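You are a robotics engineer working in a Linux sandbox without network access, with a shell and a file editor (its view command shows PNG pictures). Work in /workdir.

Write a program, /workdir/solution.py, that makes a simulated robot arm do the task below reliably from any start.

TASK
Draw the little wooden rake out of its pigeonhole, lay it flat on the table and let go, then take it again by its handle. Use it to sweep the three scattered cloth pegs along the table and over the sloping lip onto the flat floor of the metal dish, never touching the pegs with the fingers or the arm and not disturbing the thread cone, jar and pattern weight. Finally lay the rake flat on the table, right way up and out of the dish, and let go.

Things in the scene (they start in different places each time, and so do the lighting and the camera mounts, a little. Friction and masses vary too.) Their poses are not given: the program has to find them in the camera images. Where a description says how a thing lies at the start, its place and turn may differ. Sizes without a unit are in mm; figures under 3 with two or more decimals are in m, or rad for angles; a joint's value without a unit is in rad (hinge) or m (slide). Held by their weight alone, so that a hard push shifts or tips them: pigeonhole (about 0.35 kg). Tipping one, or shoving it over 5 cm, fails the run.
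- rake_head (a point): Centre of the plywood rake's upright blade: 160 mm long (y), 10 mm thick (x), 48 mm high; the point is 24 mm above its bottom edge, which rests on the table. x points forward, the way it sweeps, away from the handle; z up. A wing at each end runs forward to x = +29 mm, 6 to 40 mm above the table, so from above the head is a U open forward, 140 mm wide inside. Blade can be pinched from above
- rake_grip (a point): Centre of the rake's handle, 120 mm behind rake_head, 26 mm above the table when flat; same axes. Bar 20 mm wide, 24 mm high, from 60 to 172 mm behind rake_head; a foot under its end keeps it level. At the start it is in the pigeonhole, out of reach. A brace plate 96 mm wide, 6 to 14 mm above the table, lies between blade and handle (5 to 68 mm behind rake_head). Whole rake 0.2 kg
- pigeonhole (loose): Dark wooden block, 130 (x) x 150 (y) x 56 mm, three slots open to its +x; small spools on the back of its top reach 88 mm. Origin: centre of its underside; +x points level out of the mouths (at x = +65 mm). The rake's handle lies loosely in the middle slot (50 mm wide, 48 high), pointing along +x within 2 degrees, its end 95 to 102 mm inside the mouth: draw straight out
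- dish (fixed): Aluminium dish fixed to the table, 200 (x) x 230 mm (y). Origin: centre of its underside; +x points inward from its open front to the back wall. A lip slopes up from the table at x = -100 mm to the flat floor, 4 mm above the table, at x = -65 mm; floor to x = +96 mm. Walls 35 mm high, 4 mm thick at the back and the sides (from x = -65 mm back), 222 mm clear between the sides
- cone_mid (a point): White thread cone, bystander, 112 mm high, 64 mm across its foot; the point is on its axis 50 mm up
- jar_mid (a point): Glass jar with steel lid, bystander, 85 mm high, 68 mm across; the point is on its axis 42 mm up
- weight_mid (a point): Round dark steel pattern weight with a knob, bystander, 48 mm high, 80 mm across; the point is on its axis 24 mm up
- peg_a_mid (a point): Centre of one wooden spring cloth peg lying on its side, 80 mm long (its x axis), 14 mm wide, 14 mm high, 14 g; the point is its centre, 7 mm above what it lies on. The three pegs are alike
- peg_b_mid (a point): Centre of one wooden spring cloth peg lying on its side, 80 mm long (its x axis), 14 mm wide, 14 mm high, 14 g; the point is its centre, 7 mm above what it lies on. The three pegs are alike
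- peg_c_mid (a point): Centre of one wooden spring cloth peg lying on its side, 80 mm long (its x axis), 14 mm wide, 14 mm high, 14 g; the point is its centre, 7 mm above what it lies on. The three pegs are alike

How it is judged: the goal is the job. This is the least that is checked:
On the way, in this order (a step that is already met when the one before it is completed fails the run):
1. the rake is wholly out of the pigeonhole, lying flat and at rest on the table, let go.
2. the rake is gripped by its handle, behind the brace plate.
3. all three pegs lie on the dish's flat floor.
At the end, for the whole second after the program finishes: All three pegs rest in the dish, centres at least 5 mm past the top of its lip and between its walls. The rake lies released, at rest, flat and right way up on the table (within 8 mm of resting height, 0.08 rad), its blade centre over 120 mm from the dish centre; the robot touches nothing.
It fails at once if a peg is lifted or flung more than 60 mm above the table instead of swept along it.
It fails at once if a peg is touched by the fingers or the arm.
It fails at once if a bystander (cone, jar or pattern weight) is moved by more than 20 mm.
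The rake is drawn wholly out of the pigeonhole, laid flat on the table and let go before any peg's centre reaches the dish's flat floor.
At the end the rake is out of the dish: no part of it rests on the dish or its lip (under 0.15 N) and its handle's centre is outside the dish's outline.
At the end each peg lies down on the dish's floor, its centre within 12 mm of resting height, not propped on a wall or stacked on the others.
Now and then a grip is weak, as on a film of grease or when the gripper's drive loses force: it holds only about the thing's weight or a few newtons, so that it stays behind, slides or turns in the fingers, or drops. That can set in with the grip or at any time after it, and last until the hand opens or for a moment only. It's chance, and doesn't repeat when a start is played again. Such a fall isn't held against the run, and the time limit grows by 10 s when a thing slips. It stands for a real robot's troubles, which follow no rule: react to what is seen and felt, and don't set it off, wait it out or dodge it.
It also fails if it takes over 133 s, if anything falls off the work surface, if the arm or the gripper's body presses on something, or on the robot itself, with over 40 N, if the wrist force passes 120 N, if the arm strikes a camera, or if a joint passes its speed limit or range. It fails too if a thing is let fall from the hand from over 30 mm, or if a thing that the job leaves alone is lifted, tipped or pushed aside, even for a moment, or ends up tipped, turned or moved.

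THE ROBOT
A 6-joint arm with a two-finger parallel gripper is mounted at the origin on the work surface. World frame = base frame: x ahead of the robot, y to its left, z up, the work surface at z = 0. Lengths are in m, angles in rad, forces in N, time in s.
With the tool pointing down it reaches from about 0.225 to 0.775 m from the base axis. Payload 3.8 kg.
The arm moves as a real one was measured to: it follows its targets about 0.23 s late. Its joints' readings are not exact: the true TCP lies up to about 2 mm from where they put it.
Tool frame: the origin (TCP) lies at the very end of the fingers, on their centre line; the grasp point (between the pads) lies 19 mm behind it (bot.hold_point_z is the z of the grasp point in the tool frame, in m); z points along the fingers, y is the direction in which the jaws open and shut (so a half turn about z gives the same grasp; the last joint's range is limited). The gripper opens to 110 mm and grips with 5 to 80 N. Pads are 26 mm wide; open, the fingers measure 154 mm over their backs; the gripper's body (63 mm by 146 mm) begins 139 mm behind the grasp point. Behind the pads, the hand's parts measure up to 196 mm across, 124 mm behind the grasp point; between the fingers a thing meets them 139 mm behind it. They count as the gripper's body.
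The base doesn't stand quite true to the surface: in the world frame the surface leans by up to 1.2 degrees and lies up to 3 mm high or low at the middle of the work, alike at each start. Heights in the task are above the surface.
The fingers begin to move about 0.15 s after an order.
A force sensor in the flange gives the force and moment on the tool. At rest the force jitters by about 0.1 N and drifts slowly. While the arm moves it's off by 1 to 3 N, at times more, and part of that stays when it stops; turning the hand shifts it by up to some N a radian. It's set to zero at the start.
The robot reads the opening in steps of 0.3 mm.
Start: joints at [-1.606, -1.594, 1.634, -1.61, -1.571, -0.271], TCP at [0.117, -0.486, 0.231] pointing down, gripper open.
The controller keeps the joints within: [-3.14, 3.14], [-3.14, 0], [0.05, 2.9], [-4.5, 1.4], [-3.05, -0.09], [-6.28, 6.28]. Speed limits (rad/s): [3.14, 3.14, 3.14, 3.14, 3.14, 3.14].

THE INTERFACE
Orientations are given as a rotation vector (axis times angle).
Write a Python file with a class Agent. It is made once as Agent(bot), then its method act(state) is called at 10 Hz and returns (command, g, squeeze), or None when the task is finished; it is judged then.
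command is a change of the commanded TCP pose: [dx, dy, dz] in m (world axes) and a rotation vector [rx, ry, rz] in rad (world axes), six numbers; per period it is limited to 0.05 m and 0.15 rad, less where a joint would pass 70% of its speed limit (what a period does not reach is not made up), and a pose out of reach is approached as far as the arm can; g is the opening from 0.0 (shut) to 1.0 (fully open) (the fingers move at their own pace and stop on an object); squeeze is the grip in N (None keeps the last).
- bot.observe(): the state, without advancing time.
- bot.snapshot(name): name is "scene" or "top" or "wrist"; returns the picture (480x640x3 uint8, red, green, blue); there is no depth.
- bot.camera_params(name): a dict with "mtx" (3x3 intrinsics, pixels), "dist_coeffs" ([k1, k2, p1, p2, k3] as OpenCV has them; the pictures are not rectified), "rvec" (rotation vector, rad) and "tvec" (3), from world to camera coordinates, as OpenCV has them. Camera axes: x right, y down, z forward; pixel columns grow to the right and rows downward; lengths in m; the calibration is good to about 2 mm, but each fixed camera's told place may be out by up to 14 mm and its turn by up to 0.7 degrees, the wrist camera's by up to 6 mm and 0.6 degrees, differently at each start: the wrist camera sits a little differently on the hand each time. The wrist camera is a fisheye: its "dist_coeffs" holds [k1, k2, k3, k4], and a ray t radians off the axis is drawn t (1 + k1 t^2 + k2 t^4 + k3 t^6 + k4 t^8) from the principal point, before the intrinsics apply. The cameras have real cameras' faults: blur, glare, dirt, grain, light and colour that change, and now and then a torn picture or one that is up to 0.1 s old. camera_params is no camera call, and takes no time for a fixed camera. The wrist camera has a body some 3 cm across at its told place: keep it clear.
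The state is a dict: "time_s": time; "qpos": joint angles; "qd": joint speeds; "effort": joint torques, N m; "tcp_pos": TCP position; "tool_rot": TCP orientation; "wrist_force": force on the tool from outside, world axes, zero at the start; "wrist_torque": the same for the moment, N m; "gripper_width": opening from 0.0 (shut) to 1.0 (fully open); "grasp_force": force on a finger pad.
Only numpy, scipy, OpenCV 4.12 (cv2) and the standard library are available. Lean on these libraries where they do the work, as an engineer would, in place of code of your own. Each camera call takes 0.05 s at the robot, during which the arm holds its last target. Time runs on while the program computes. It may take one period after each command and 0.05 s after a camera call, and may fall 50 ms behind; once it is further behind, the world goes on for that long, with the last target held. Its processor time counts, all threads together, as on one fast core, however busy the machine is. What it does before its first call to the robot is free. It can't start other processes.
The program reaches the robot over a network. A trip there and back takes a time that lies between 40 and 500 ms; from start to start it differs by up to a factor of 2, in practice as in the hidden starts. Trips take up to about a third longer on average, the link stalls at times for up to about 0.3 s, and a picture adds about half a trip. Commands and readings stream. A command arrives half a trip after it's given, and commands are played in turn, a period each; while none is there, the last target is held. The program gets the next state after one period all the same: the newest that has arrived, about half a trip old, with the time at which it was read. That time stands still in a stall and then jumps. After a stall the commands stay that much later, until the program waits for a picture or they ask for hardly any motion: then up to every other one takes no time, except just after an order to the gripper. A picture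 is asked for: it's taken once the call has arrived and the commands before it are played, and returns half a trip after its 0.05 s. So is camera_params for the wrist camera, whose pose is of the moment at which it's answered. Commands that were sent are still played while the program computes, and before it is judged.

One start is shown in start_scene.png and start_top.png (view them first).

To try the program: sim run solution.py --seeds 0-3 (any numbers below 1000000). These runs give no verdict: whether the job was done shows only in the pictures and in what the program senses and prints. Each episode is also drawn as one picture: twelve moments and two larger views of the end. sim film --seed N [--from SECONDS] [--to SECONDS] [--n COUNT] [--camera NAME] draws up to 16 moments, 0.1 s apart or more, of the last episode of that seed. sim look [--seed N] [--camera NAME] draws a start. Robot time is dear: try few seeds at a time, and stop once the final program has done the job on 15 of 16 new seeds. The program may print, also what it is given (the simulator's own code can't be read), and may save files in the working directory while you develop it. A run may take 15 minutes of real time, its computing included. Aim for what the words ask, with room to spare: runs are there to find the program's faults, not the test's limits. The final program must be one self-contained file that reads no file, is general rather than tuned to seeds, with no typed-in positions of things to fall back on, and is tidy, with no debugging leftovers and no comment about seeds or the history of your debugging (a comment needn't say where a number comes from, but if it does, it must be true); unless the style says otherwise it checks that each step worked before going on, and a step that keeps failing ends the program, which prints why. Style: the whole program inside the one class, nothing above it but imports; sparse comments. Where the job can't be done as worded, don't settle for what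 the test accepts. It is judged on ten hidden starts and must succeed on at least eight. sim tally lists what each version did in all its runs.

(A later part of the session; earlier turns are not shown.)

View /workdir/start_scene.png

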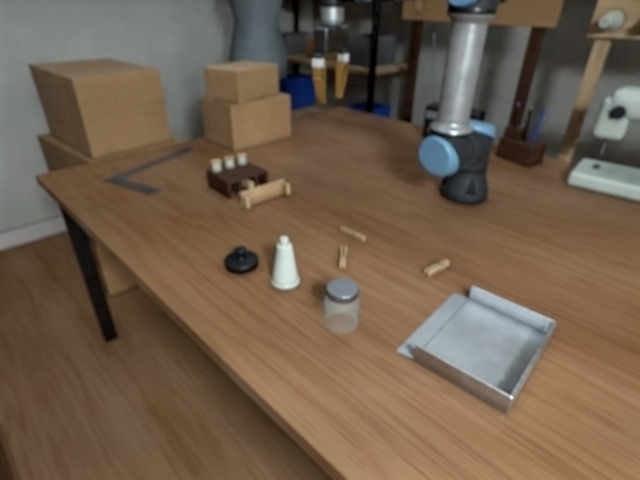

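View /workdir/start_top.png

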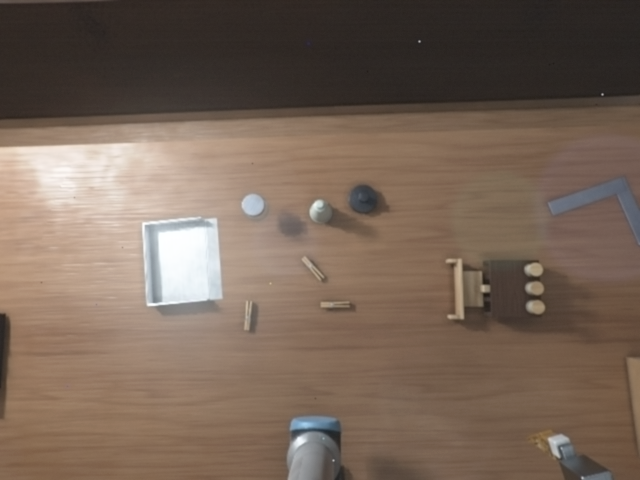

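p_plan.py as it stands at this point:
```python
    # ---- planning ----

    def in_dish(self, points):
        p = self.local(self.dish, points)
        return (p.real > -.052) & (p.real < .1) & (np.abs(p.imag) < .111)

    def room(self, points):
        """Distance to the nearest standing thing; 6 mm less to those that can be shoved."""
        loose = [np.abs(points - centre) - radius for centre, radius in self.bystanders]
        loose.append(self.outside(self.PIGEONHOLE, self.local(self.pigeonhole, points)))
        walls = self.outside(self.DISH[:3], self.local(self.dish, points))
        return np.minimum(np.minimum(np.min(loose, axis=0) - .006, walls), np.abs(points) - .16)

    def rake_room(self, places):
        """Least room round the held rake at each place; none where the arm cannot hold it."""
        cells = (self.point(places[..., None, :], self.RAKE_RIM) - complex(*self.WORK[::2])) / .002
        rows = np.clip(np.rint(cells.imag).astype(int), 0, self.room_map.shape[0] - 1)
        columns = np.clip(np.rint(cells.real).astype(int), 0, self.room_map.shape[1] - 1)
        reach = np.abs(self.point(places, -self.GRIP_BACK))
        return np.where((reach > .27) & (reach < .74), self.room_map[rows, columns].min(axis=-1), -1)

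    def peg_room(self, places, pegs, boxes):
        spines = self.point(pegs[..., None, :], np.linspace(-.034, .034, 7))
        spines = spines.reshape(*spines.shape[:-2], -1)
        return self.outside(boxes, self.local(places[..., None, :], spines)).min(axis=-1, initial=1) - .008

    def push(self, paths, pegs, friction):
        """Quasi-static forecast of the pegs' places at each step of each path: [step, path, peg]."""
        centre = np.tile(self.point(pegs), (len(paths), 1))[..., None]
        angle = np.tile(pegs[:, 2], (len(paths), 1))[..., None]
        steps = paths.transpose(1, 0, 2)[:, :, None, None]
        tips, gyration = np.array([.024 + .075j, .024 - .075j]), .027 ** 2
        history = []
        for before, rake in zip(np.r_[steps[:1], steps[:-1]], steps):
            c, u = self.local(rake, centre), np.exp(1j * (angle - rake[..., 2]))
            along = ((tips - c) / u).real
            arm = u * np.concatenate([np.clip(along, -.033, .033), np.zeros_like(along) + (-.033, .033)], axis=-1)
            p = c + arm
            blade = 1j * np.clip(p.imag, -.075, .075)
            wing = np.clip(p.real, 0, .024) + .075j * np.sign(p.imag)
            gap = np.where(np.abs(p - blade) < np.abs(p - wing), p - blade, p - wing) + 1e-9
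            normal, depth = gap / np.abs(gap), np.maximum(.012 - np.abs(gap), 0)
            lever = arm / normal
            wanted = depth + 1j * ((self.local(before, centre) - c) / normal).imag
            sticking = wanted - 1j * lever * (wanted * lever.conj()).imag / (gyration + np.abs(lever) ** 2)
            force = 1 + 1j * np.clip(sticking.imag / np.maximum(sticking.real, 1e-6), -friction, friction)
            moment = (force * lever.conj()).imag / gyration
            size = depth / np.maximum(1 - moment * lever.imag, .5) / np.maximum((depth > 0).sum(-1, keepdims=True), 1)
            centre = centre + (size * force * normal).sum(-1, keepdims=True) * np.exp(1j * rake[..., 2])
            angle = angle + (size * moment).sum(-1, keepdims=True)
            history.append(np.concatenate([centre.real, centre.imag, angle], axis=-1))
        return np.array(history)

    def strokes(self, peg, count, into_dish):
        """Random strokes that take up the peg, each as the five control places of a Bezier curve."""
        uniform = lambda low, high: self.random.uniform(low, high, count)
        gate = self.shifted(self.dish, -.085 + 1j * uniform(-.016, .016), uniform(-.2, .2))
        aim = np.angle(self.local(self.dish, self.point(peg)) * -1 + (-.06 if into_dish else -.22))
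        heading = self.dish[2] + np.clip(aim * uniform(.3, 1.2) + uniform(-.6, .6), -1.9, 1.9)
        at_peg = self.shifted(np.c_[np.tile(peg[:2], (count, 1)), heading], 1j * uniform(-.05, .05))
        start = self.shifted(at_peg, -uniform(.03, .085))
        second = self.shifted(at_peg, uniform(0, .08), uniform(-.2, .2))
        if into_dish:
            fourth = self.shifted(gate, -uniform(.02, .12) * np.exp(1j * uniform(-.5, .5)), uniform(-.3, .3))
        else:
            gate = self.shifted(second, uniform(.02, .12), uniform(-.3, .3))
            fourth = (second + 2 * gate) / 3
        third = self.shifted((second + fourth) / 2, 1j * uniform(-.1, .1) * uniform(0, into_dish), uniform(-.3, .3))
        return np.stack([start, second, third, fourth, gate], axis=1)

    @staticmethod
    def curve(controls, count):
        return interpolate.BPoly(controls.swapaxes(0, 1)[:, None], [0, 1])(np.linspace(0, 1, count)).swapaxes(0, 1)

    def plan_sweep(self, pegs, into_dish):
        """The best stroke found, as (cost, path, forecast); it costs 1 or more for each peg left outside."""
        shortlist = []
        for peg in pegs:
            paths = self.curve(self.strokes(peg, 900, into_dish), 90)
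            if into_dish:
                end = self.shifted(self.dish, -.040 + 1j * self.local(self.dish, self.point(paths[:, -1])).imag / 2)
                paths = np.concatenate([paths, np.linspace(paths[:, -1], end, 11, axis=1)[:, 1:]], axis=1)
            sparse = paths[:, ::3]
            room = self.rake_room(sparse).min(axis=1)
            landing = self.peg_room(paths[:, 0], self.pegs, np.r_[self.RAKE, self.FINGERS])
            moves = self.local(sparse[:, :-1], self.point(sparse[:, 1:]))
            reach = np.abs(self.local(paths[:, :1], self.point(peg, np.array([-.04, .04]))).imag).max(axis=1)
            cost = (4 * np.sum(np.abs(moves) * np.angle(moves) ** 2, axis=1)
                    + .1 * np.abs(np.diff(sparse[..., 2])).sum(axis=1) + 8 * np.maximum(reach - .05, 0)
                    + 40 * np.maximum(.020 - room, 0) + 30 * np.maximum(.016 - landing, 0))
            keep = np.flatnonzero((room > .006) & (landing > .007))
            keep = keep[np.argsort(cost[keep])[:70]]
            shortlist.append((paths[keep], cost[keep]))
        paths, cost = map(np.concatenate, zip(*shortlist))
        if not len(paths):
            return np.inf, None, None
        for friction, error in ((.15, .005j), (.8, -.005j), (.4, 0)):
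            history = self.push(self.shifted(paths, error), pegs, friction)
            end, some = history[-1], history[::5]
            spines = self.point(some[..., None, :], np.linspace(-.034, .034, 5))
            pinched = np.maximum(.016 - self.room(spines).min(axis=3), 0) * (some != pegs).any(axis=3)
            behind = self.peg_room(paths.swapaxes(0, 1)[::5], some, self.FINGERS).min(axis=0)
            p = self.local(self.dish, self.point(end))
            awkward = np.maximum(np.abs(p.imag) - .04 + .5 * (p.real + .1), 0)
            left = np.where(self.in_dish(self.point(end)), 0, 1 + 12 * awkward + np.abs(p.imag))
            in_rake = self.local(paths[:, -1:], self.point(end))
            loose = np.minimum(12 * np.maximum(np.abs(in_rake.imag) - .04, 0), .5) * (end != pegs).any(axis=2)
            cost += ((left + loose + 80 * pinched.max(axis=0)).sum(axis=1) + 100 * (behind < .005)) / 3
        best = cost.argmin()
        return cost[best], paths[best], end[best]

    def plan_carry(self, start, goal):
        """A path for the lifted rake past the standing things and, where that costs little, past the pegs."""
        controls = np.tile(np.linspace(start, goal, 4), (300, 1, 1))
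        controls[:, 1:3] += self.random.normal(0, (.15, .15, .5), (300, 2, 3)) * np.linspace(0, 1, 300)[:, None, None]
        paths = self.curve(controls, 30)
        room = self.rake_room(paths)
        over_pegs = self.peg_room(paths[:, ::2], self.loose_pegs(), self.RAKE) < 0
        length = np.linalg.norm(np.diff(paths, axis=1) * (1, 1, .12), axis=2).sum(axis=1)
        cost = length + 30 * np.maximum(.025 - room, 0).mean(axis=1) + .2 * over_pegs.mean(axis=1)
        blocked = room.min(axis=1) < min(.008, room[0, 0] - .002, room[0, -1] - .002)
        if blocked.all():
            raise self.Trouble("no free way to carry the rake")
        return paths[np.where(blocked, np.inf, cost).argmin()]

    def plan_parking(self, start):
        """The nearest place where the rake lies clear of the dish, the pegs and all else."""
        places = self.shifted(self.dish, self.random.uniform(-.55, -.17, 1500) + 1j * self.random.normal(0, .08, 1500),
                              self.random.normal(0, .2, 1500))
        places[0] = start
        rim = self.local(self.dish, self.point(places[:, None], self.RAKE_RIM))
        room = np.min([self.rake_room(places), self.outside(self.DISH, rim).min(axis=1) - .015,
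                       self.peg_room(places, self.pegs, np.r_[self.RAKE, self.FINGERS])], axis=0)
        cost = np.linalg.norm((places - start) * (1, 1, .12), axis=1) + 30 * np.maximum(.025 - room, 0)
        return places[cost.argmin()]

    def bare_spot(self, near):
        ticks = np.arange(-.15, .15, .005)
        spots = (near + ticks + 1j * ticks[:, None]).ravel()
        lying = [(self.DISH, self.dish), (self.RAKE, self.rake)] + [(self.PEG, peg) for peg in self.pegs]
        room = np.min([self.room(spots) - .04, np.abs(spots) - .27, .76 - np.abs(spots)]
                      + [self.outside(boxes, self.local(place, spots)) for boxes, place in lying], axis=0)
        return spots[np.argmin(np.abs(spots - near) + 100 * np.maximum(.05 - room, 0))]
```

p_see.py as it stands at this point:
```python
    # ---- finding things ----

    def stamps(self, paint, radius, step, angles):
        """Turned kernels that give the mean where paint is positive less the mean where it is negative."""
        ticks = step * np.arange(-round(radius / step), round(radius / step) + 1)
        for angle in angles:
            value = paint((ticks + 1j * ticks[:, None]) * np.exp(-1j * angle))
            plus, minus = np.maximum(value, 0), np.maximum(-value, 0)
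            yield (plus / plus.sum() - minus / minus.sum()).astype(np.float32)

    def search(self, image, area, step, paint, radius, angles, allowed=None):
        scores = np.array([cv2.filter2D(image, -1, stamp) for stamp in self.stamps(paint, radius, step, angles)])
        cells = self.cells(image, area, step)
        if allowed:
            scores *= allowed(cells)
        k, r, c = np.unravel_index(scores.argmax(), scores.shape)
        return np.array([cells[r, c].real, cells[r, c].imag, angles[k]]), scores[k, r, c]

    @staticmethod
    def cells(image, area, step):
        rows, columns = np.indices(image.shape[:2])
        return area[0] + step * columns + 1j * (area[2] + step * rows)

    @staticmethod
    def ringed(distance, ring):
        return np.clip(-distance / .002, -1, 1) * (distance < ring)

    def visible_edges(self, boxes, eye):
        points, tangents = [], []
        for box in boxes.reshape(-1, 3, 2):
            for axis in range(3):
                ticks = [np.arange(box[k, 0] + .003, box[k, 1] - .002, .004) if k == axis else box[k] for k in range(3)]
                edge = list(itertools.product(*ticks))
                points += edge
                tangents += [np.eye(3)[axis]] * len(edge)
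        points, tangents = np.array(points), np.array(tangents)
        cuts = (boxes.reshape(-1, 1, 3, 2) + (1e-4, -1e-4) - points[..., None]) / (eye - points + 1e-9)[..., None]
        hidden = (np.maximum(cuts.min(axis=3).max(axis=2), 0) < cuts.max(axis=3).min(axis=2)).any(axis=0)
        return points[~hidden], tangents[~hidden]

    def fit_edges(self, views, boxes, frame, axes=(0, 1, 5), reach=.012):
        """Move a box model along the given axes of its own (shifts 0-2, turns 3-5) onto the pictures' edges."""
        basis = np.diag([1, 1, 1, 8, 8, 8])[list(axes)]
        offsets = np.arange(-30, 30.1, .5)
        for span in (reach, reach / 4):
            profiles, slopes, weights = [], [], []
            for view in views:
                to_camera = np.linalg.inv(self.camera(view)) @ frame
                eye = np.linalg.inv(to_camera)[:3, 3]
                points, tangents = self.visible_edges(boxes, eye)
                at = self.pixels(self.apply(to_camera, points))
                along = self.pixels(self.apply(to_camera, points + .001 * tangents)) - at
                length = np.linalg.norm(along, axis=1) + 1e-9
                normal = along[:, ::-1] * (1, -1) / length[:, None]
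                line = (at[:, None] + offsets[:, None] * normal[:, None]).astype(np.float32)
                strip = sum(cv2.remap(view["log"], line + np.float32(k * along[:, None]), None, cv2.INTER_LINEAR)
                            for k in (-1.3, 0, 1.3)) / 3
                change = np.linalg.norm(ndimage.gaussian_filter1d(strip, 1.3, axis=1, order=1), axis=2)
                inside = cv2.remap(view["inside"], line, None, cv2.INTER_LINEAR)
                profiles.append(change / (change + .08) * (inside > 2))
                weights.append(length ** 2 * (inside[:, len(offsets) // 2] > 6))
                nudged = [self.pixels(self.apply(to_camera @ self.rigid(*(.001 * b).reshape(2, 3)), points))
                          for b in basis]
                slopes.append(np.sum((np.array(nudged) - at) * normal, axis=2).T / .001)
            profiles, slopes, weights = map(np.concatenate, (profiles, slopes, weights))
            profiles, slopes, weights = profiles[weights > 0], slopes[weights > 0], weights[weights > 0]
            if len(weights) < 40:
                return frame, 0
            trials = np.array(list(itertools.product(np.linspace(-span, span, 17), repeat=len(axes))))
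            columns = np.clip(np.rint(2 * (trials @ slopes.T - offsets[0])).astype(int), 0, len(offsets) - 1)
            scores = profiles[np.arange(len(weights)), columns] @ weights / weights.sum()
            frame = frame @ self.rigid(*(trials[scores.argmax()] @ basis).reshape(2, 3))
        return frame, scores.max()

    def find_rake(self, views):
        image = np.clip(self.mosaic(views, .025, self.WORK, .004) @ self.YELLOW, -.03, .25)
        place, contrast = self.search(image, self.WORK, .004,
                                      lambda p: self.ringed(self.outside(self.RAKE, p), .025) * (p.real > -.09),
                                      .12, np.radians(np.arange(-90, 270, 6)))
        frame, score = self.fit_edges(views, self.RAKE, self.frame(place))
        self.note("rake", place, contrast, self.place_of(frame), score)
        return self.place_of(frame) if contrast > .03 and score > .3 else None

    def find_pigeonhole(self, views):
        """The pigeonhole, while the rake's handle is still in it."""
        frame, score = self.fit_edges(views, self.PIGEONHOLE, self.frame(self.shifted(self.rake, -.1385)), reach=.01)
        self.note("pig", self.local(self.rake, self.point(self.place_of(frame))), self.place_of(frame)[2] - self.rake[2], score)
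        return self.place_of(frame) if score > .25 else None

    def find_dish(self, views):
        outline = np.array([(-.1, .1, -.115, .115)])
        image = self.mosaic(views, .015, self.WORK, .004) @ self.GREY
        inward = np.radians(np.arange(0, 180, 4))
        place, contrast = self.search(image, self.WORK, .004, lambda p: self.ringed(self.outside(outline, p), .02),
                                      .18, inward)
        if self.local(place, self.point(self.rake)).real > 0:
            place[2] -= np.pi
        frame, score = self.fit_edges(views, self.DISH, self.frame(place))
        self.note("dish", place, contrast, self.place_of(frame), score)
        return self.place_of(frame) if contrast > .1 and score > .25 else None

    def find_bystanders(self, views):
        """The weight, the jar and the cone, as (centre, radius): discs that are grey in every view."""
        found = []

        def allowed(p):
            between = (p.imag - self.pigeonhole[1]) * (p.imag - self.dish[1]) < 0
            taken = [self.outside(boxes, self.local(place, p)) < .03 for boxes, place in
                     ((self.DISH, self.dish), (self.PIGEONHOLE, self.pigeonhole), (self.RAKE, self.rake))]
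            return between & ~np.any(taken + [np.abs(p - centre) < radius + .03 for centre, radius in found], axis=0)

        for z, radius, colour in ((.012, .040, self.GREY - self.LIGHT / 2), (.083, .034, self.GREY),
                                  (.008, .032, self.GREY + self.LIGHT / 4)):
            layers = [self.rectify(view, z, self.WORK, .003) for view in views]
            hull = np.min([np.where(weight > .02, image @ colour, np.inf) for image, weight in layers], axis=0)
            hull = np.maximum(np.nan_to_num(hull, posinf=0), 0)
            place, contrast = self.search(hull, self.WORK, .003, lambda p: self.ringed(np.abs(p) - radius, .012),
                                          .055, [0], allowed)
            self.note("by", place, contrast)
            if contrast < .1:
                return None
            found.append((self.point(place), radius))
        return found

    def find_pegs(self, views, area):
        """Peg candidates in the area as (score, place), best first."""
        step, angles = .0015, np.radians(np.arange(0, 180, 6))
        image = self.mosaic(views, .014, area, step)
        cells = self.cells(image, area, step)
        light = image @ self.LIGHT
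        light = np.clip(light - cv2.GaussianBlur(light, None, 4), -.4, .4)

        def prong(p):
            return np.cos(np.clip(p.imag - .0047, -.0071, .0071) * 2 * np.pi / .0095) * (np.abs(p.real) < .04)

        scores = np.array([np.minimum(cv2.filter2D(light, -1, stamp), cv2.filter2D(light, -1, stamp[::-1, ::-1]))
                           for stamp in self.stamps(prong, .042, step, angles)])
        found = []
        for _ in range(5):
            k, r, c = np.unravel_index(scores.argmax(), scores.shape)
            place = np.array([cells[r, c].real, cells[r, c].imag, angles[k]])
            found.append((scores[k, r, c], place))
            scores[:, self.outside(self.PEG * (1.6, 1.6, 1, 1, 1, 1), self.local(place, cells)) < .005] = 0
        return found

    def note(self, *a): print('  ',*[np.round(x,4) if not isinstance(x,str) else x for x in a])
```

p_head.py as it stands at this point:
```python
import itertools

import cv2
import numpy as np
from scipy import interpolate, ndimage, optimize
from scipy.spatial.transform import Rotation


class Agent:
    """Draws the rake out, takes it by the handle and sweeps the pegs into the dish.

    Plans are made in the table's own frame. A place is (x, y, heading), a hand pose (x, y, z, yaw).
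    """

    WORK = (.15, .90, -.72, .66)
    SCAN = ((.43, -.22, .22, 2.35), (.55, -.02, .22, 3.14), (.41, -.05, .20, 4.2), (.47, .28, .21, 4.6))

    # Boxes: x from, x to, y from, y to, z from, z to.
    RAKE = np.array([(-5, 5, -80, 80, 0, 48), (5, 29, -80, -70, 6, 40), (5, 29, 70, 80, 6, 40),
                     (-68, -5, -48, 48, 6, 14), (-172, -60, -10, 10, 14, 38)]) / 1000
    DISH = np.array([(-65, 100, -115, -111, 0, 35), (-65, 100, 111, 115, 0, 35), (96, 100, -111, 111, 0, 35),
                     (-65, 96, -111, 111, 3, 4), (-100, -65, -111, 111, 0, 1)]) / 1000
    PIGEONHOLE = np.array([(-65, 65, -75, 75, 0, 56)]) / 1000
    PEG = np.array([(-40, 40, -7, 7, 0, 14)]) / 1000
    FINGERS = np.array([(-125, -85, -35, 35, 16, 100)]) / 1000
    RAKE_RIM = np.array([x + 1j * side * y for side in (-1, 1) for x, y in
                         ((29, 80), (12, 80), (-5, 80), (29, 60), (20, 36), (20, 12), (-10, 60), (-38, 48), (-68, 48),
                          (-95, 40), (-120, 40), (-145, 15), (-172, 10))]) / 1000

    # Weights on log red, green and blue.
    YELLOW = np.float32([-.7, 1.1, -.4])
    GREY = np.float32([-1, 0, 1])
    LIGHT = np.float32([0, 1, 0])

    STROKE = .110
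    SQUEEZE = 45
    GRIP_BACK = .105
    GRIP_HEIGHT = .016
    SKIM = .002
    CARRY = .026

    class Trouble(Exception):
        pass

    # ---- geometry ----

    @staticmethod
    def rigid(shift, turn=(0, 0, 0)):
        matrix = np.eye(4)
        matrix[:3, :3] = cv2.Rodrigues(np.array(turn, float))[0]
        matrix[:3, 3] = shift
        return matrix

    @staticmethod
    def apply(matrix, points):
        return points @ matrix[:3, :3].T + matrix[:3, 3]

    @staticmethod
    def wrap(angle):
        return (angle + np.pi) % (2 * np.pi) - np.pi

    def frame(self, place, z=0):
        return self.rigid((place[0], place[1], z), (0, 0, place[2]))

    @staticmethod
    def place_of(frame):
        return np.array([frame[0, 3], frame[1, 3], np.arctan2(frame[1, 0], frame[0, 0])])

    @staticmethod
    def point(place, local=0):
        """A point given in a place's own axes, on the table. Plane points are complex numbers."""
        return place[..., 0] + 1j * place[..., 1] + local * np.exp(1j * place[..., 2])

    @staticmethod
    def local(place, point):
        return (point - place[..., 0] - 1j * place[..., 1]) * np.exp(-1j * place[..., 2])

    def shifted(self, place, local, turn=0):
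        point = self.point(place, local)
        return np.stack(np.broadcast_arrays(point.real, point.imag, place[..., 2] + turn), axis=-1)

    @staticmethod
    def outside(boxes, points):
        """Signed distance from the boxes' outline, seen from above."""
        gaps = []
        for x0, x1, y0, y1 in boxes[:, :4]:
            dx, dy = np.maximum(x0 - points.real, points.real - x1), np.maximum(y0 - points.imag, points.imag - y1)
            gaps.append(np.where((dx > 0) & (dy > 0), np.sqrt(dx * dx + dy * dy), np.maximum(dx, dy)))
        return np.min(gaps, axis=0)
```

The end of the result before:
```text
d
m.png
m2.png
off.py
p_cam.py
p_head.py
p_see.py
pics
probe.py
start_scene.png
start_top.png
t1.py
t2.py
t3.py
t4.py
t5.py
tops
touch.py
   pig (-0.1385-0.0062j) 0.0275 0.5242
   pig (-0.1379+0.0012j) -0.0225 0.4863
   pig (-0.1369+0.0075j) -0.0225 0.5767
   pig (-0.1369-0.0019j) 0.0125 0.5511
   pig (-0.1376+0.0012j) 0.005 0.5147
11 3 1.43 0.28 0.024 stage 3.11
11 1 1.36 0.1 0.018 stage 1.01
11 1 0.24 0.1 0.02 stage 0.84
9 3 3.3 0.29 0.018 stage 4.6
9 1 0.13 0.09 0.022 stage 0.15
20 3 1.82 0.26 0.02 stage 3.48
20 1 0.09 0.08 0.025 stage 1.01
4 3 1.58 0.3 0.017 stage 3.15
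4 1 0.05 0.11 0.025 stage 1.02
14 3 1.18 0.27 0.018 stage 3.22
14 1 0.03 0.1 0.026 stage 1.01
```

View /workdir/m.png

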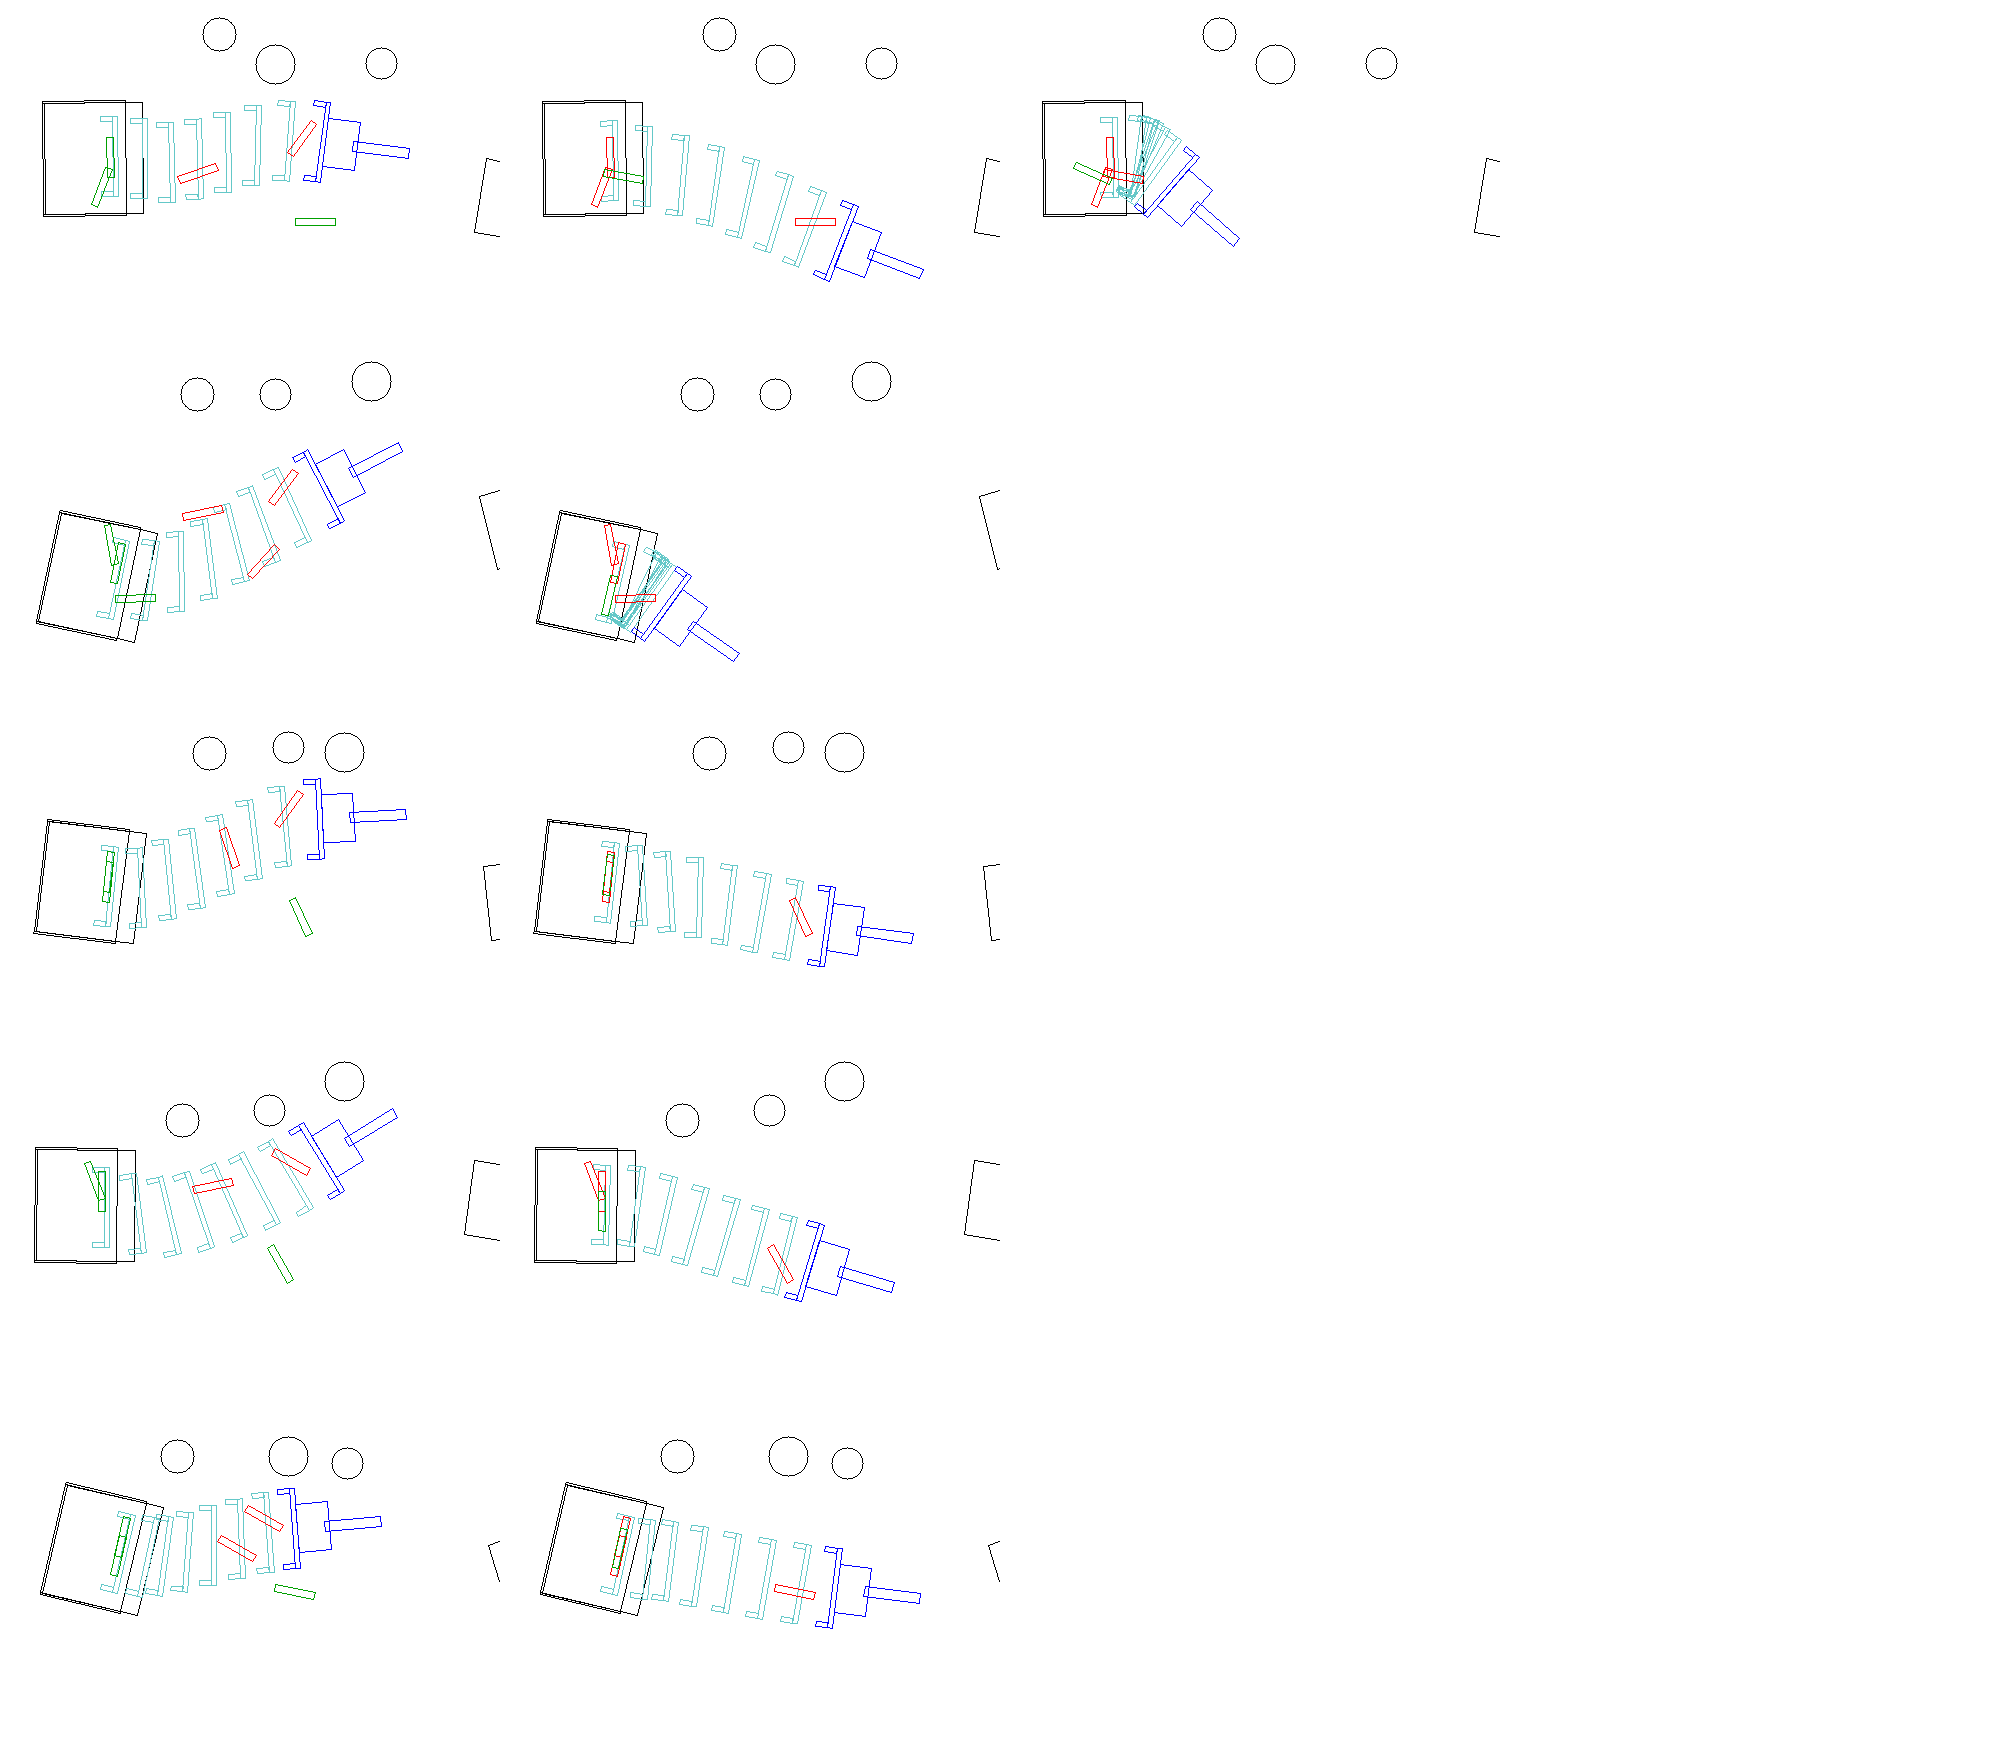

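```bash
cd /workdir; python3 - <<'E'
s=open('p_plan.py').read()
i=s.index("            size = depth / np.max");j=s.index("            history.append")
s=s[:i]+'''            slide, spin = (depth * force * normal).sum(-1, keepdims=True), (depth * moment).sum(-1, keepdims=True)
            relief = (depth * ((slide + 1j * spin * arm) / normal).real).sum(-1, keepdims=True)
            size = np.minimum((depth ** 2).sum(-1, keepdims=True) / np.maximum(relief, 1e-12), 1.5)
            centre, angle = centre + size * slide * np.exp(1j * rake[..., 2]), angle + size * spin
'''+s[j:]
s=s.replace('''            loose = np.minimum(12 * np.maximum(np.abs(in_rake.imag) - .04, 0), .5) * (end != pegs).any(axis=2)''','''            loose = np.clip(50 * (np.abs(in_rake.imag) - .034), 0, 1.2) * (end != pegs).any(axis=2)''')
s=s.replace('''        places[0] = start
''','''        places[:500] = start + self.random.normal(0, (.06, .06, .1), (500, 3)) * np.linspace(0, 1, 500)[:, None]
''')
open('p_plan.py','w').write(s)

s=open('p_see.py').read()
i=s.index("    def find_pegs")
s=s[:i]+'''    def pick_pegs(self, scores, cells, angles, least):
        pegs = []
        while len(pegs) < 3 and scores.max() > least:
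            k, r, c = np.unravel_index(scores.argmax(), scores.shape)
            pegs.append(np.array([cells[r, c].real, cells[r, c].imag, angles[k]]))
            self.note("peg", self.local(self.dish, cells[r, c]), self.wrap(angles[k] - self.dish[2]), scores.max())
            gap = self.outside(self.PEG, self.local(pegs[-1], cells))
            scores[:, gap < .003] = 0
            for layer, angle in zip(scores, angles):
                spines = cells[gap < .04, None] + np.linspace(-.028, .028, 7) * np.exp(1j * angle)
                layer[gap < .04] *= self.outside(self.PEG, self.local(pegs[-1], spines)).min(axis=1) > .001
        self.note("next", scores.max())
        return np.reshape(pegs, (-1, 3))

    def pegs_on_table(self, views):
        """On the wood a peg shows as two light prongs."""
        area = (.24, .78, min(self.pigeonhole[1], self.dish[1]) + .08, max(self.pigeonhole[1], self.dish[1]))
        step, angles = .0015, np.radians(np.arange(0, 180, 6))
        light = self.mosaic(views, .014, area, step) @ self.LIGHT
        light = np.clip(light - cv2.GaussianBlur(light, None, 4), -.4, .4)

        def prong(p):
            return np.cos(np.clip(p.imag - .0047, -.0071, .0071) * 2 * np.pi / .0095) * (np.abs(p.real) < .04)

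        scores = np.array([np.minimum(cv2.filter2D(light, -1, stamp), cv2.filter2D(light, -1, stamp[::-1, ::-1]))
                           for stamp in self.stamps(prong, .042, step, angles)])
        cells = self.cells(light, area, step)
        for boxes, place in ((self.DISH, self.dish), (self.PIGEONHOLE, self.pigeonhole), (self.RAKE, self.rake)):
            scores[:, self.outside(boxes, self.local(place, cells)) < 0] = 0
        return self.pick_pegs(scores, cells, angles, .2)

    def pegs_on_dish(self, views):
        """On the metal a peg shows as a brown bar."""
        x, y, _ = self.dish
        area, step, angles = (x - .17, x + .17, y - .17, y + .17), .0015, np.radians(np.arange(0, 180, 6))
        image = self.mosaic(views, .016, area, step)
        cells = self.cells(image, area, step)
        metal = (self.outside(self.DISH[3:], self.local(self.dish, cells)) <= 0) & image.any(axis=2)
        grey = image @ self.GREY
        brown = (np.clip((np.percentile(grey[metal], 70) - grey - .08) / .15, 0, 1) * metal).astype(np.float32)
        bars = self.stamps(lambda p: self.ringed(self.outside(self.PEG, p), .005), .046, step, angles)
        scores = np.array([cv2.filter2D(brown, -1, np.maximum(bar, .15 * bar)) for bar in bars])
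        return self.pick_pegs(scores, cells, angles, .5)

    def find_pegs(self, views):
        pegs = list(self.pegs_on_dish(views))
        if len(pegs) < 3:
            pegs += [peg for peg in self.pegs_on_table(views) if all(np.hypot(*(peg - p)[:2]) > .03 for p in pegs)]
        return np.reshape(pegs[:3], (-1, 3))

    def hide(self, view, boxes, frame):
        """The view without what the boxes cover."""
        inside = view["inside"].copy()
        for box in boxes.reshape(-1, 3, 2) + (-.002, .002):
            corners = self.apply(np.linalg.inv(self.camera(view)) @ frame, np.array(list(itertools.product(*box))))
            cv2.fillConvexPoly(inside, cv2.convexHull(self.pixels(corners).astype(np.int32)), 0)
        return {**view, "inside": inside}

'''
s=s.replace('''            corners = self.apply(np.linalg.inv(self.camera(view)) @ frame, np.array(list(itertools.product(*box))))
            cv2.fillConvexPoly(inside, cv2.convexHull(self.pixels(corners).astype(np.int32)), 0)''','''            points = np.array(list(itertools.product(*np.linspace(*box.T, 5).T)))
            outline = self.pixels(self.apply(np.linalg.inv(self.camera(view)) @ frame, points))
            cv2.fillConvexPoly(inside, cv2.convexHull(outline.astype(np.int32)), 0)''')
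open('p_see.py','w').write(s)

s=open('p_head.py').read()
s=s.replace('''    class Trouble(Exception):
        pass
''','''    class Trouble(Exception):
        """The job cannot go on."""

    class Upset(Exception):
        """The rake slipped or met something."""

    def __init__(self, bot):
        cv2.setNumThreads(1)
        self.bot = bot
        self.random = np.random.default_rng(0)
        self.table = np.eye(4)
        self.opening, self.squeeze = self.STROKE, self.SQUEEZE
        self.steps = self.job()

    def act(self, state):
        self.state = state
        return next(self.steps, None)
''')
open('p_head.py','w').write(s)
E
cat > p_move.py <<'E'
    # ---- moving ----

    def command(self, pose):
        target = self.table @ self.rigid(pose[:3], (0, 0, pose[3])) @ np.diag([1, -1, -1, 1])
        turn = Rotation.from_matrix(target[:3, :3] @ self.sent[:3, :3].T).as_rotvec()
        change = np.r_[target[:3, 3] - self.sent[:3, 3], turn]
        self.pose, self.sent = np.array(pose, float), target
        return change, self.opening / self.STROKE, self.squeeze

    def wait(self, periods):
        for _ in range(periods):
            yield self.command(self.pose)

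    def follow(self, poses, speed=.4, holding=None):
        """Move through the poses. With `holding`, the width of the held part, a slip or a jam ends the move."""
        poses = np.vstack([self.pose, poses])
        lengths = np.r_[0, np.cumsum(np.linalg.norm(np.diff(poses, axis=0) * (1, 1, 1, .26), axis=1) + 1e-9)]
        for count in itertools.count(2):
            strides = np.minimum(.011 * np.minimum(np.arange(count) + .7, np.arange(count)[::-1] + .4), speed / 10)
            if strides.sum() >= lengths[-1]:
                break
        track = interpolate.make_interp_spline(lengths, poses, k=1)(np.cumsum(strides) * lengths[-1] / strides.sum())
        calm = self.state["wrist_force"]
        for k, pose in enumerate(track):
            yield self.command(pose)
            if holding and np.linalg.norm(self.state["wrist_force"] - calm) > 25:
                reached = np.linalg.norm(track[:k + 1, :3] - self.fingertips(), axis=1).argmin()
                yield from self.follow(track[max(reached - 3, 0):k + 1][::-1])
                raise self.Upset("the rake met something")
            if holding and not self.holds(holding):
                raise self.Upset("the grip gave way")

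    def fingertips(self):
        return self.apply(np.linalg.inv(self.table), self.state["tcp_pos"])

    def width(self):
        return self.state["gripper_width"] * self.STROKE

    def holds(self, width):
        return abs(self.width() - width) < .005 and self.state["grasp_force"] > self.squeeze / 3

    @staticmethod
    def at_height(pose, z):
        return np.array([pose[0], pose[1], z, pose[3]])

    def travel(self, pose):
        """Move the empty hand by a way that is above everything on the table."""
        yield from self.follow([self.at_height(p, max(p[2], .13)) for p in (self.pose, pose)] + [pose])

    def hand_at(self, places, back, z, turn=np.pi):
        """Hand poses `back` behind rake places. With the default turn the camera is over the rake's head."""
        point = self.point(places, -back)
        yaw = self.dish[2] + self.wrap(places[..., 2] - self.dish[2]) + turn
        return np.stack(np.broadcast_arrays(point.real, point.imag, z, yaw), axis=-1)

    def rake_at(self, places, lift):
        return self.hand_at(places, self.GRIP_BACK, self.GRIP_HEIGHT + lift)

    def held_place(self):
        return self.shifted(self.pose[[0, 1, 3]] - (0, 0, np.pi), self.GRIP_BACK)

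    def close_on(self, width):
        self.opening, self.squeeze = 0, self.SQUEEZE
        for _ in range(25):
            yield from self.wait(1)
            if self.holds(width):
                yield from self.wait(1)
                return
        raise self.Upset("the fingers did not close on the rake")

    def release(self):
        self.opening, self.squeeze = .05, self.SQUEEZE
        for _ in range(30):
            yield from self.wait(1)
            if self.width() > .035:
                return
        raise self.Trouble("the fingers do not open")

    def look(self):
        yield from self.wait(5)
        for _ in range(3):
            picture, self.state = self.bot.snapshot("wrist"), self.bot.observe()
            if np.abs(self.state["qd"]).max() < .02:
                break
            yield from self.wait(2)
        view = self.make_view(picture, self.state)
        if not np.allclose(view["tool"], self.sent, atol=.004):
            self.note("resync", (view["tool"] - self.sent)[:3])
            self.sent = view["tool"]
        return view

    def touch(self, spot, expected, margin):
        """The height of the table at the spot, felt with the shut fingers."""
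        start = np.array([spot.real, spot.imag, expected + margin, self.pose[3]])
        for _ in range(2):
            yield from self.follow([start], .15)
            calm, felt = self.state["wrist_force"][2], []

            def descend():
                while self.state["wrist_force"][2] - calm < 5 and self.pose[2] > expected - .016:
                    yield self.command(self.pose - (0, 0, .0005, 0))
                yield from self.follow([self.at_height(start, .04)], .07)

            for command in descend():
                yield command
                felt.append((self.fingertips()[2], self.state["wrist_force"][2]))
            heights, forces = np.array(felt).T
            forces -= np.percentile(forces, 30)
            self.note("touch", spot, len(felt), forces.max(), (heights + forces / self.STIFFNESS)[forces > 3])
            if forces.max() > 8:
                return np.median((heights + forces / self.STIFFNESS)[forces > forces.max() / 3])
        raise self.Trouble("cannot feel the table")

E
cat > p_job.py <<'E'
    # ---- the job ----

    def job(self):
        try:
            yield from self.survey()
            yield from self.draw_rake()
            yield from self.sweep_pegs()
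            print("done: three pegs in the dish, rake on the table")
        except self.Trouble as trouble:
            print("stopped:", trouble)
        yield from self.wait(2)

    def survey(self):
        told = self.bot.camera_params("wrist")
        self.mtx, self.dist = np.array(told["mtx"]), np.array(told["dist_coeffs"])
        self.sent = self.rigid(self.state["tcp_pos"], self.state["tool_rot"])
        self.pose = np.r_[self.sent[:3, 3], self.place_of(self.sent)[2]]
        self.mount = self.told_mount = np.linalg.inv(self.rigid(told["tvec"], told["rvec"]) @ self.sent)
        for scan in (np.array(self.SCAN), np.array(self.SCAN)[::-1] + (.03, .03, .02, .2)):
            views = []
            for pose in scan:
                yield from self.travel(pose)
                views.append((yield from self.look()))
            self.calibrate(views, fit_table=True)
            missing = self.find_all(views)
            if not missing:
                break
        else:
            raise self.Trouble(f"cannot find the {missing}")
        yield from self.feel_table()
        self.opening = self.STROKE
        yield from self.travel(self.hand_at(self.rake, .02 - .07j, .13, np.pi / 2))
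        views.append((yield from self.look()))
        self.calibrate(views, fit_table=False)
        self.rake = self.refit(views[-1:], self.RAKE[:4], self.rake)
        self.pigeonhole = self.refit(views[-1:], self.PIGEONHOLE, self.pigeonhole)
        self.dish = self.refit(views[:-1], self.DISH, self.dish)
        x0, x1, y0, y1 = self.WORK
        self.room_map = self.room(np.arange(x0, x1, .002) + 1j * np.arange(y0, y1, .002)[:, None])

    def find_all(self, views):
        """Locate everything; returns the name of what is missing, if anything is."""
        for name, find in (("rake", self.find_rake), ("pigeonhole", self.find_pigeonhole),
                           ("dish", self.find_dish), ("bystanders", self.find_bystanders)):
            setattr(self, name, find(views))
            if getattr(self, name) is None:
                return name
        self.pegs = self.pegs_on_table(views)
        return "three pegs" if len(self.pegs) < 3 else None

    def feel_table(self):
        self.opening = 0
        points, height = [], 0
        for near in (*self.point(self.dish, np.array([-.15 - .1j, -.15 + .1j])), self.point(self.rake, .1)):
            spot = self.bare_spot(near, [complex(x, y) for x, y, _ in points])
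            above = np.array([spot.real, spot.imag, .04, self.pose[3] if len(points) < 2 else self.rake[2] + 2])
            if points and self.room(np.linspace(complex(*self.pose[:2]), spot, 30)).min() > .04:
                yield from self.follow([above])
            else:
                yield from self.travel(above)
            height = yield from self.touch(spot, height, .005 if points else .007)
            points.append((spot.real, spot.imag, height))
        points = np.array(points)
        slope_x, slope_y, offset = np.linalg.solve(np.c_[points[:, :2], np.ones(3)], points[:, 2])
        self.table = self.table @ self.rigid((0, 0, offset), (slope_y, -slope_x, 0))
        self.note("table", self.table[:2, 2], self.apply(self.table, np.array([.5, 0, 0])), points[:, 2])
        if self.table[2, 2] < np.cos(.035):
            raise self.Trouble("the touches do not give a believable table")

    def view_rake(self):
        """Raise the open hand and look at the rake from above."""
        yield from self.follow([self.at_height(self.pose, max(self.pose[2], .1))])
        self.opening = self.STROKE
        yield from self.travel(self.hand_at(self.rake, .09, .19))
        return (yield from self.look())

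    def handle_gap(self):
        return self.local(self.pigeonhole, self.point(self.rake, -.172)).real - .065

    def draw_rake(self):
        for _ in range(4):
            pinch = self.hand_at(self.rake, -.001, .024, np.pi / 2)
            drawn = self.shifted(self.rake, .032 - self.handle_gap())
            end = self.hand_at(drawn, -.001, .024, np.pi / 2)
            self.opening = .045
            yield from self.follow([self.at_height(pinch, .11), self.at_height(pinch, .06)], .3)
            yield from self.follow([pinch], .12)
            try:
                yield from self.close_on(.010)
                yield from self.follow([pinch + (0, 0, .002, 0), end + (0, 0, .002, 0), end], .11, holding=.010)
            except self.Upset as upset:
                print("drawing the rake:", upset)
            yield from self.wait(2)
            yield from self.release()
            self.rake = drawn
            yield from self.take_stock(with_pegs=False)
            if self.handle_gap() > .015:
                return
        raise self.Trouble("the rake does not come out of the pigeonhole")

    def take_stock(self, with_pegs=True):
        """With the hand empty, find the rake and the pegs again, from as many viewpoints as that takes."""
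        views = [(yield from self.view_rake())]
        more = [self.hand_at(self.dish, back, .21) for back in (.12, .38 + .08j, .55 - .08j)]
        more.sort(key=lambda pose: np.linalg.norm(pose[:2] - self.pose[:2]) < .08)
        rake = None
        while True:
            rake = self.find_rake(views) if rake is None else self.refit(views, self.RAKE, rake)
            if rake is not None:
                self.rake = rake
                if with_pegs:
                    self.pegs = self.find_pegs([self.hide(view, self.RAKE, self.frame(rake)) for view in views])
                if len(self.pegs) == 3 or not more:
                    return
            if not more:
                raise self.Trouble("cannot find the rake lying on the table")
            yield from self.travel(more.pop(0))
            views.append((yield from self.look()))

    def loose_pegs(self):
        return self.pegs[~self.in_dish(self.point(self.pegs))]

    def finished(self):
        rim = self.local(self.dish, self.point(self.rake, self.RAKE_RIM))
        return len(self.pegs) == 3 and not len(self.loose_pegs()) and self.outside(self.DISH, rim).min() > .008

    def sweep_pegs(self):
        for _ in range(6):
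            grip = self.rake_at(self.rake, 0)
            self.opening = .05
            yield from self.travel(self.at_height(grip, .055))
            yield from self.follow([grip], .12)
            firm = True
            try:
                yield from self.close_on(.020)
                yield from self.follow([self.rake_at(self.rake, self.CARRY)], .1, holding=.020)
                while len(self.loose_pegs()) and (yield from self.sweep()):
                    pass
            except self.Upset as upset:
                print("sweeping:", upset)
                firm = False
            except self.Trouble:
                yield from self.lay_down(firm)
                yield from self.view_rake()
                raise
            yield from self.lay_down(firm)
            yield from self.take_stock()
            if self.finished():
                return
            if self.state["time_s"] > self.LAST_START:
                raise self.Trouble("no time left for another sweep")
        raise self.Trouble("the pegs do not all go into the dish")

    def check_hold(self):
        """Look at the rake in the hand; returns the view with the rake blanked out."""
        view = yield from self.look()
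        expected = self.frame(self.held_place(), self.pose[2] - self.GRIP_HEIGHT)
        frame, score = self.fit_edges([view], self.RAKE, expected, axes=(0, 1, 2))
        error = (np.linalg.inv(expected) @ frame)[:3, 3]
        self.note("hold", error, score, self.width(), self.state["grasp_force"])
        if score < .35 or np.any(np.abs(error) > (.007, .007, .004)):
            raise self.Upset("the rake does not sit right in the fingers")
        return self.hide(view, self.RAKE, frame)

    def sweep(self):
        """One stroke. Returns whether it went as forecast, so that the pegs' places are still known."""
        pegs = self.loose_pegs()
        cost, path, forecast = self.plan_sweep(pegs, into_dish=True)
        if cost > len(pegs):
            cost, path, forecast = min((cost, path, forecast), self.plan_sweep(pegs, into_dish=False),
                                       key=lambda plan: plan[0])
        if path is None:
            raise self.Trouble("the rake cannot get behind the remaining pegs")
        self.note("plan", cost, len(pegs), self.rake_room(path).min(), self.local(self.dish, self.point(forecast)))
        yield from self.follow(self.rake_at(self.plan_carry(self.held_place(), path[0]), self.CARRY), .25, holding=.020)
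        yield from self.check_hold()
        yield from self.follow([self.rake_at(path[0], self.skim(path[0]))], .06, holding=.020)
        yield from self.wait(1)

        # Early pegs go in deeper, to leave room for the later ones.
        left = forecast[~self.in_dish(self.point(forecast))]
        if len(left) < len(pegs):
            path = np.vstack([path, self.shifted(path[-1], .012 * len(left))])
        yield from self.follow(self.rake_at(path, self.skim(path)), .085, holding=.020)
        back = self.shifted(path[-1], -.026 - .012 * len(left))
        yield from self.follow([self.rake_at(back, self.skim(path[-1])), self.rake_at(back, self.CARRY)], .1,
                               holding=.020)
        delivered = self.pegs_on_dish([(yield from self.check_hold())])
        self.pegs = np.vstack([delivered, left])
        return len(self.pegs) == 3 and np.isin(left, pegs).all()

    def skim(self, places):
        """Height for the blade that just clears the table, the lip and the dish's floor."""
        corners = self.local(self.dish, self.point(places[..., None, :], np.array([.005 + .08j, .005 - .08j])))
        return self.SKIM + np.interp(corners.real.max(axis=-1), (-.103, -.068), (0, .004))

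    def lay_down(self, firm):
        self.rake = self.held_place()
        if self.width() > .012:
            parking = self.plan_parking(self.rake)
            yield from self.follow(self.rake_at(self.plan_carry(self.rake, parking), self.CARRY), .2 if firm else .1)
            if not firm:
                self.squeeze = 10  # lets a crooked rake settle flat
            yield from self.follow([self.rake_at(parking, 0)], .05)
            yield from self.wait(2)
            self.rake = parking
        yield from self.release()

E
python3 - <<'E'
s=open('p_head.py').read()
s=s.replace("    CARRY = .026\n","    CARRY = .026\n    STIFFNESS = 15000\n    LAST_START = 120\n");open('p_head.py','w').write(s)
s=open('p_see.py').read()
s=s.replace("    def find_rake(",'''    def refit(self, views, boxes, place):
        frame, score = self.fit_edges(views, boxes, self.frame(place), reach=.008)
        self.note("refit", self.place_of(frame) - place, score)
        return self.place_of(frame) if score > .3 else place

    def find_rake(''');open('p_see.py','w').write(s)
s=open('p_plan.py').read()
s=s.replace("def bare_spot(self, near):","def bare_spot(self, near, used):").replace('''.76 - np.abs(spots)]
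''','''.76 - np.abs(spots)]
                      + [np.abs(spots - spot) - .12 for spot in used]
''');open('p_plan.py','w').write(s)
E
cat > dev_tail.py <<'E'

import pickle, time
Base = Agent
class Agent(Base):
    rec = None
    def note(s,*a): print('%.1f'%s.state['time_s'],*[np.round(x,4).tolist() if not isinstance(x,str) else x for x in a])
    def make_view(s,picture,state):
        s.rec['views'].append(dict(picture=picture,state=state,**{k:getattr(s,k,None) for k in 'mtx dist mount told_mount table rake dish pigeonhole bystanders pegs pose'.split()}))
        return super().make_view(picture,state)
    def act(s,st):
        if s.rec is None: s.rec=dict(views=[],log=[])
        try: r=super().act(st)
        except Exception:
            import traceback; print(traceback.format_exc()); r=None
        s.rec['log'].append((st,s.pose))
        if r is None: pickle.dump(s.rec,open('d/run_SEED.pkl','wb'))
        return r
E
cat > build.py <<'E'
h=open('p_head.py').read();i=h.index("    # ---- geometry")
s=h[:i]+''.join(open(f'p_{n}.py').read() for n in 'job move plan see cam'.split())+h[i:]
s=s.rstrip()+'\n'
open('full.py','w').write(s)
E
python3 build.py
cat > go.sh <<'E'
#!/bin/bash
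cd /workdir; grep -v 'self.note(' full.py > solution.py
cat full.py dev_tail.py | sed "s/'d\/run_SEED.pkl'/'d\/last.pkl'/" > dev.py
for s in "$@"; do sim run dev.py --seeds $s > d/log_$s.txt; mv d/last.pkl d/run_$s.pkl; done
E
chmod +x go.sh; time ./go.sh 11; cat d/log_11.txt
```

```text
seed 11: ran (53.45 s, 3.99 s of it while the program computed)
  peaks (forces smoothed over 0.04 s; joint_speed as a share of its limit): {'wrist_N': 31.66, 'joint_speed': 0.51}
  printed:
    9.3 rake [0.49, -0.336, 1.3614] 0.09040000289678574 [0.4873, -0.3362, 1.3824] 0.5685
    9.3 pig (-0.1348-0.0059j) 0.0225 0.5358
    9.3 dish [0.55, 0.364, 1.6057] 0.6420000195503235 [0.5516, 0.3614, 1.5697] 0.5598
    9.3 by [0.738, 0.0, 0.0] 0.9133999943733215
    9.3 by [0.801, 0.108, 0.0] 0.5927000045776367
    9.3 by [0.741, -0.213, 0.0] 0.5273000001907349
    9.3 peg (-0.4166-0.0414j) 0.9436 0.498199999332428
    9.3 peg (-0.2081+0.0294j) 0.3153 0.4586000144481659
    9.3 peg (-0.4542+0.1251j) 0.0011 0.3513999879360199
    9.3 next 0.14589999616146088
    16.1 touch (0.6514+0.2063j) 31 19.5568 [-0.0015, -0.0014, -0.0014, -0.0014, -0.0013, -0.0013]
    19.9 touch (0.4514+0.2065j) 25 27.8157 [-0.0019, -0.0019, -0.0018, -0.0017, -0.0015, -0.0015]
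    24.5 touch (0.506-0.238j) 24 21.8009 [-0.0019, -0.0019, -0.0018, -0.0017, -0.0017]
    24.5 table [-0.0157, -0.0096] [0.5, 0.0, -0.0042] [-0.0014, -0.0017, -0.0017]
    26.6 refit [-0.0005, -0.0012, 0.0] 0.7167
    26.6 refit [-0.0, -0.0015, -0.008] 0.4966
    26.6 refit [0.0008, 0.0005, 0.002] 0.5519
    drawing the rake: the rake met something
    34.7 rake [0.49, -0.324, 1.3614] 0.09189999848604202 [0.4904, -0.3294, 1.3824] 0.6444
    43.1 rake [0.514, -0.208, 1.3614] 0.09849999845027924 [0.5149, -0.2074, 1.3854] 0.7452
    45.7 plan 1.0992 3 0.0236 [(-0.4171-0.0398j), (-0.028+0.0194j), (-0.028+0.0339j)]
    47.9 hold [-0.0, -0.0007, -0.0041] 0.6268 0.0169 44.9989
    sweeping: the rake does not sit right in the fingers
    51.8 rake [0.386, -0.144, 1.0472] 0.10199999809265137 [0.3869, -0.1462, 1.0052] 0.7779
    Traceback (most recent call last):
      File "/workdir/dev.py", line 876, in act
        try: r=super().act(st)
               ~~~~~~~~~~~^^^^
      File "/workdir/dev.py", line 60, in act
        return next(self.steps, None)
      File "/workdir/dev.py", line 68, in job
        yield from self.sweep_pegs()
      File "/workdir/dev.py", line 208, in sweep_pegs
        yield from self.take_stock()
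      File "/workdir/dev.py", line 173, in take_stock
        self.pegs = self.find_pegs([self.hide(view, self.RAKE, self.frame(rake)) for view in views])
                    ~~~~~~~~~~~~~~^^^^^^^^^^^^^^^^^^^^^^^^^^^^^^^^^^^^^^^^^^^^^^^^^^^^^^^^^^^^^^^^^^
      File "/workdir/dev.py", line 703, in find_pegs
        pegs = list(self.pegs_on_dish(views))
                    ~~~~~~~~~~~~~~~~~^^^^^^^
      File "/workdir/dev.py", line 697, in pegs_on_dish
        brown = (np.clip((np.percentile(grey[metal], 70) - grey - .08) / .15, 0, 1) * metal).astype(np.float32)
                          ~~~~~~~~~~~~~^^^^^^^^^^^^^^^^^
    IndexError: index -1 is out of bounds for axis 0 with size 0
seed 11 drawn, picture: /workdir/pics/film_8_11.png
1 run

real	0m36.240s
user	0m0.031s
sys	0m0.029s
```

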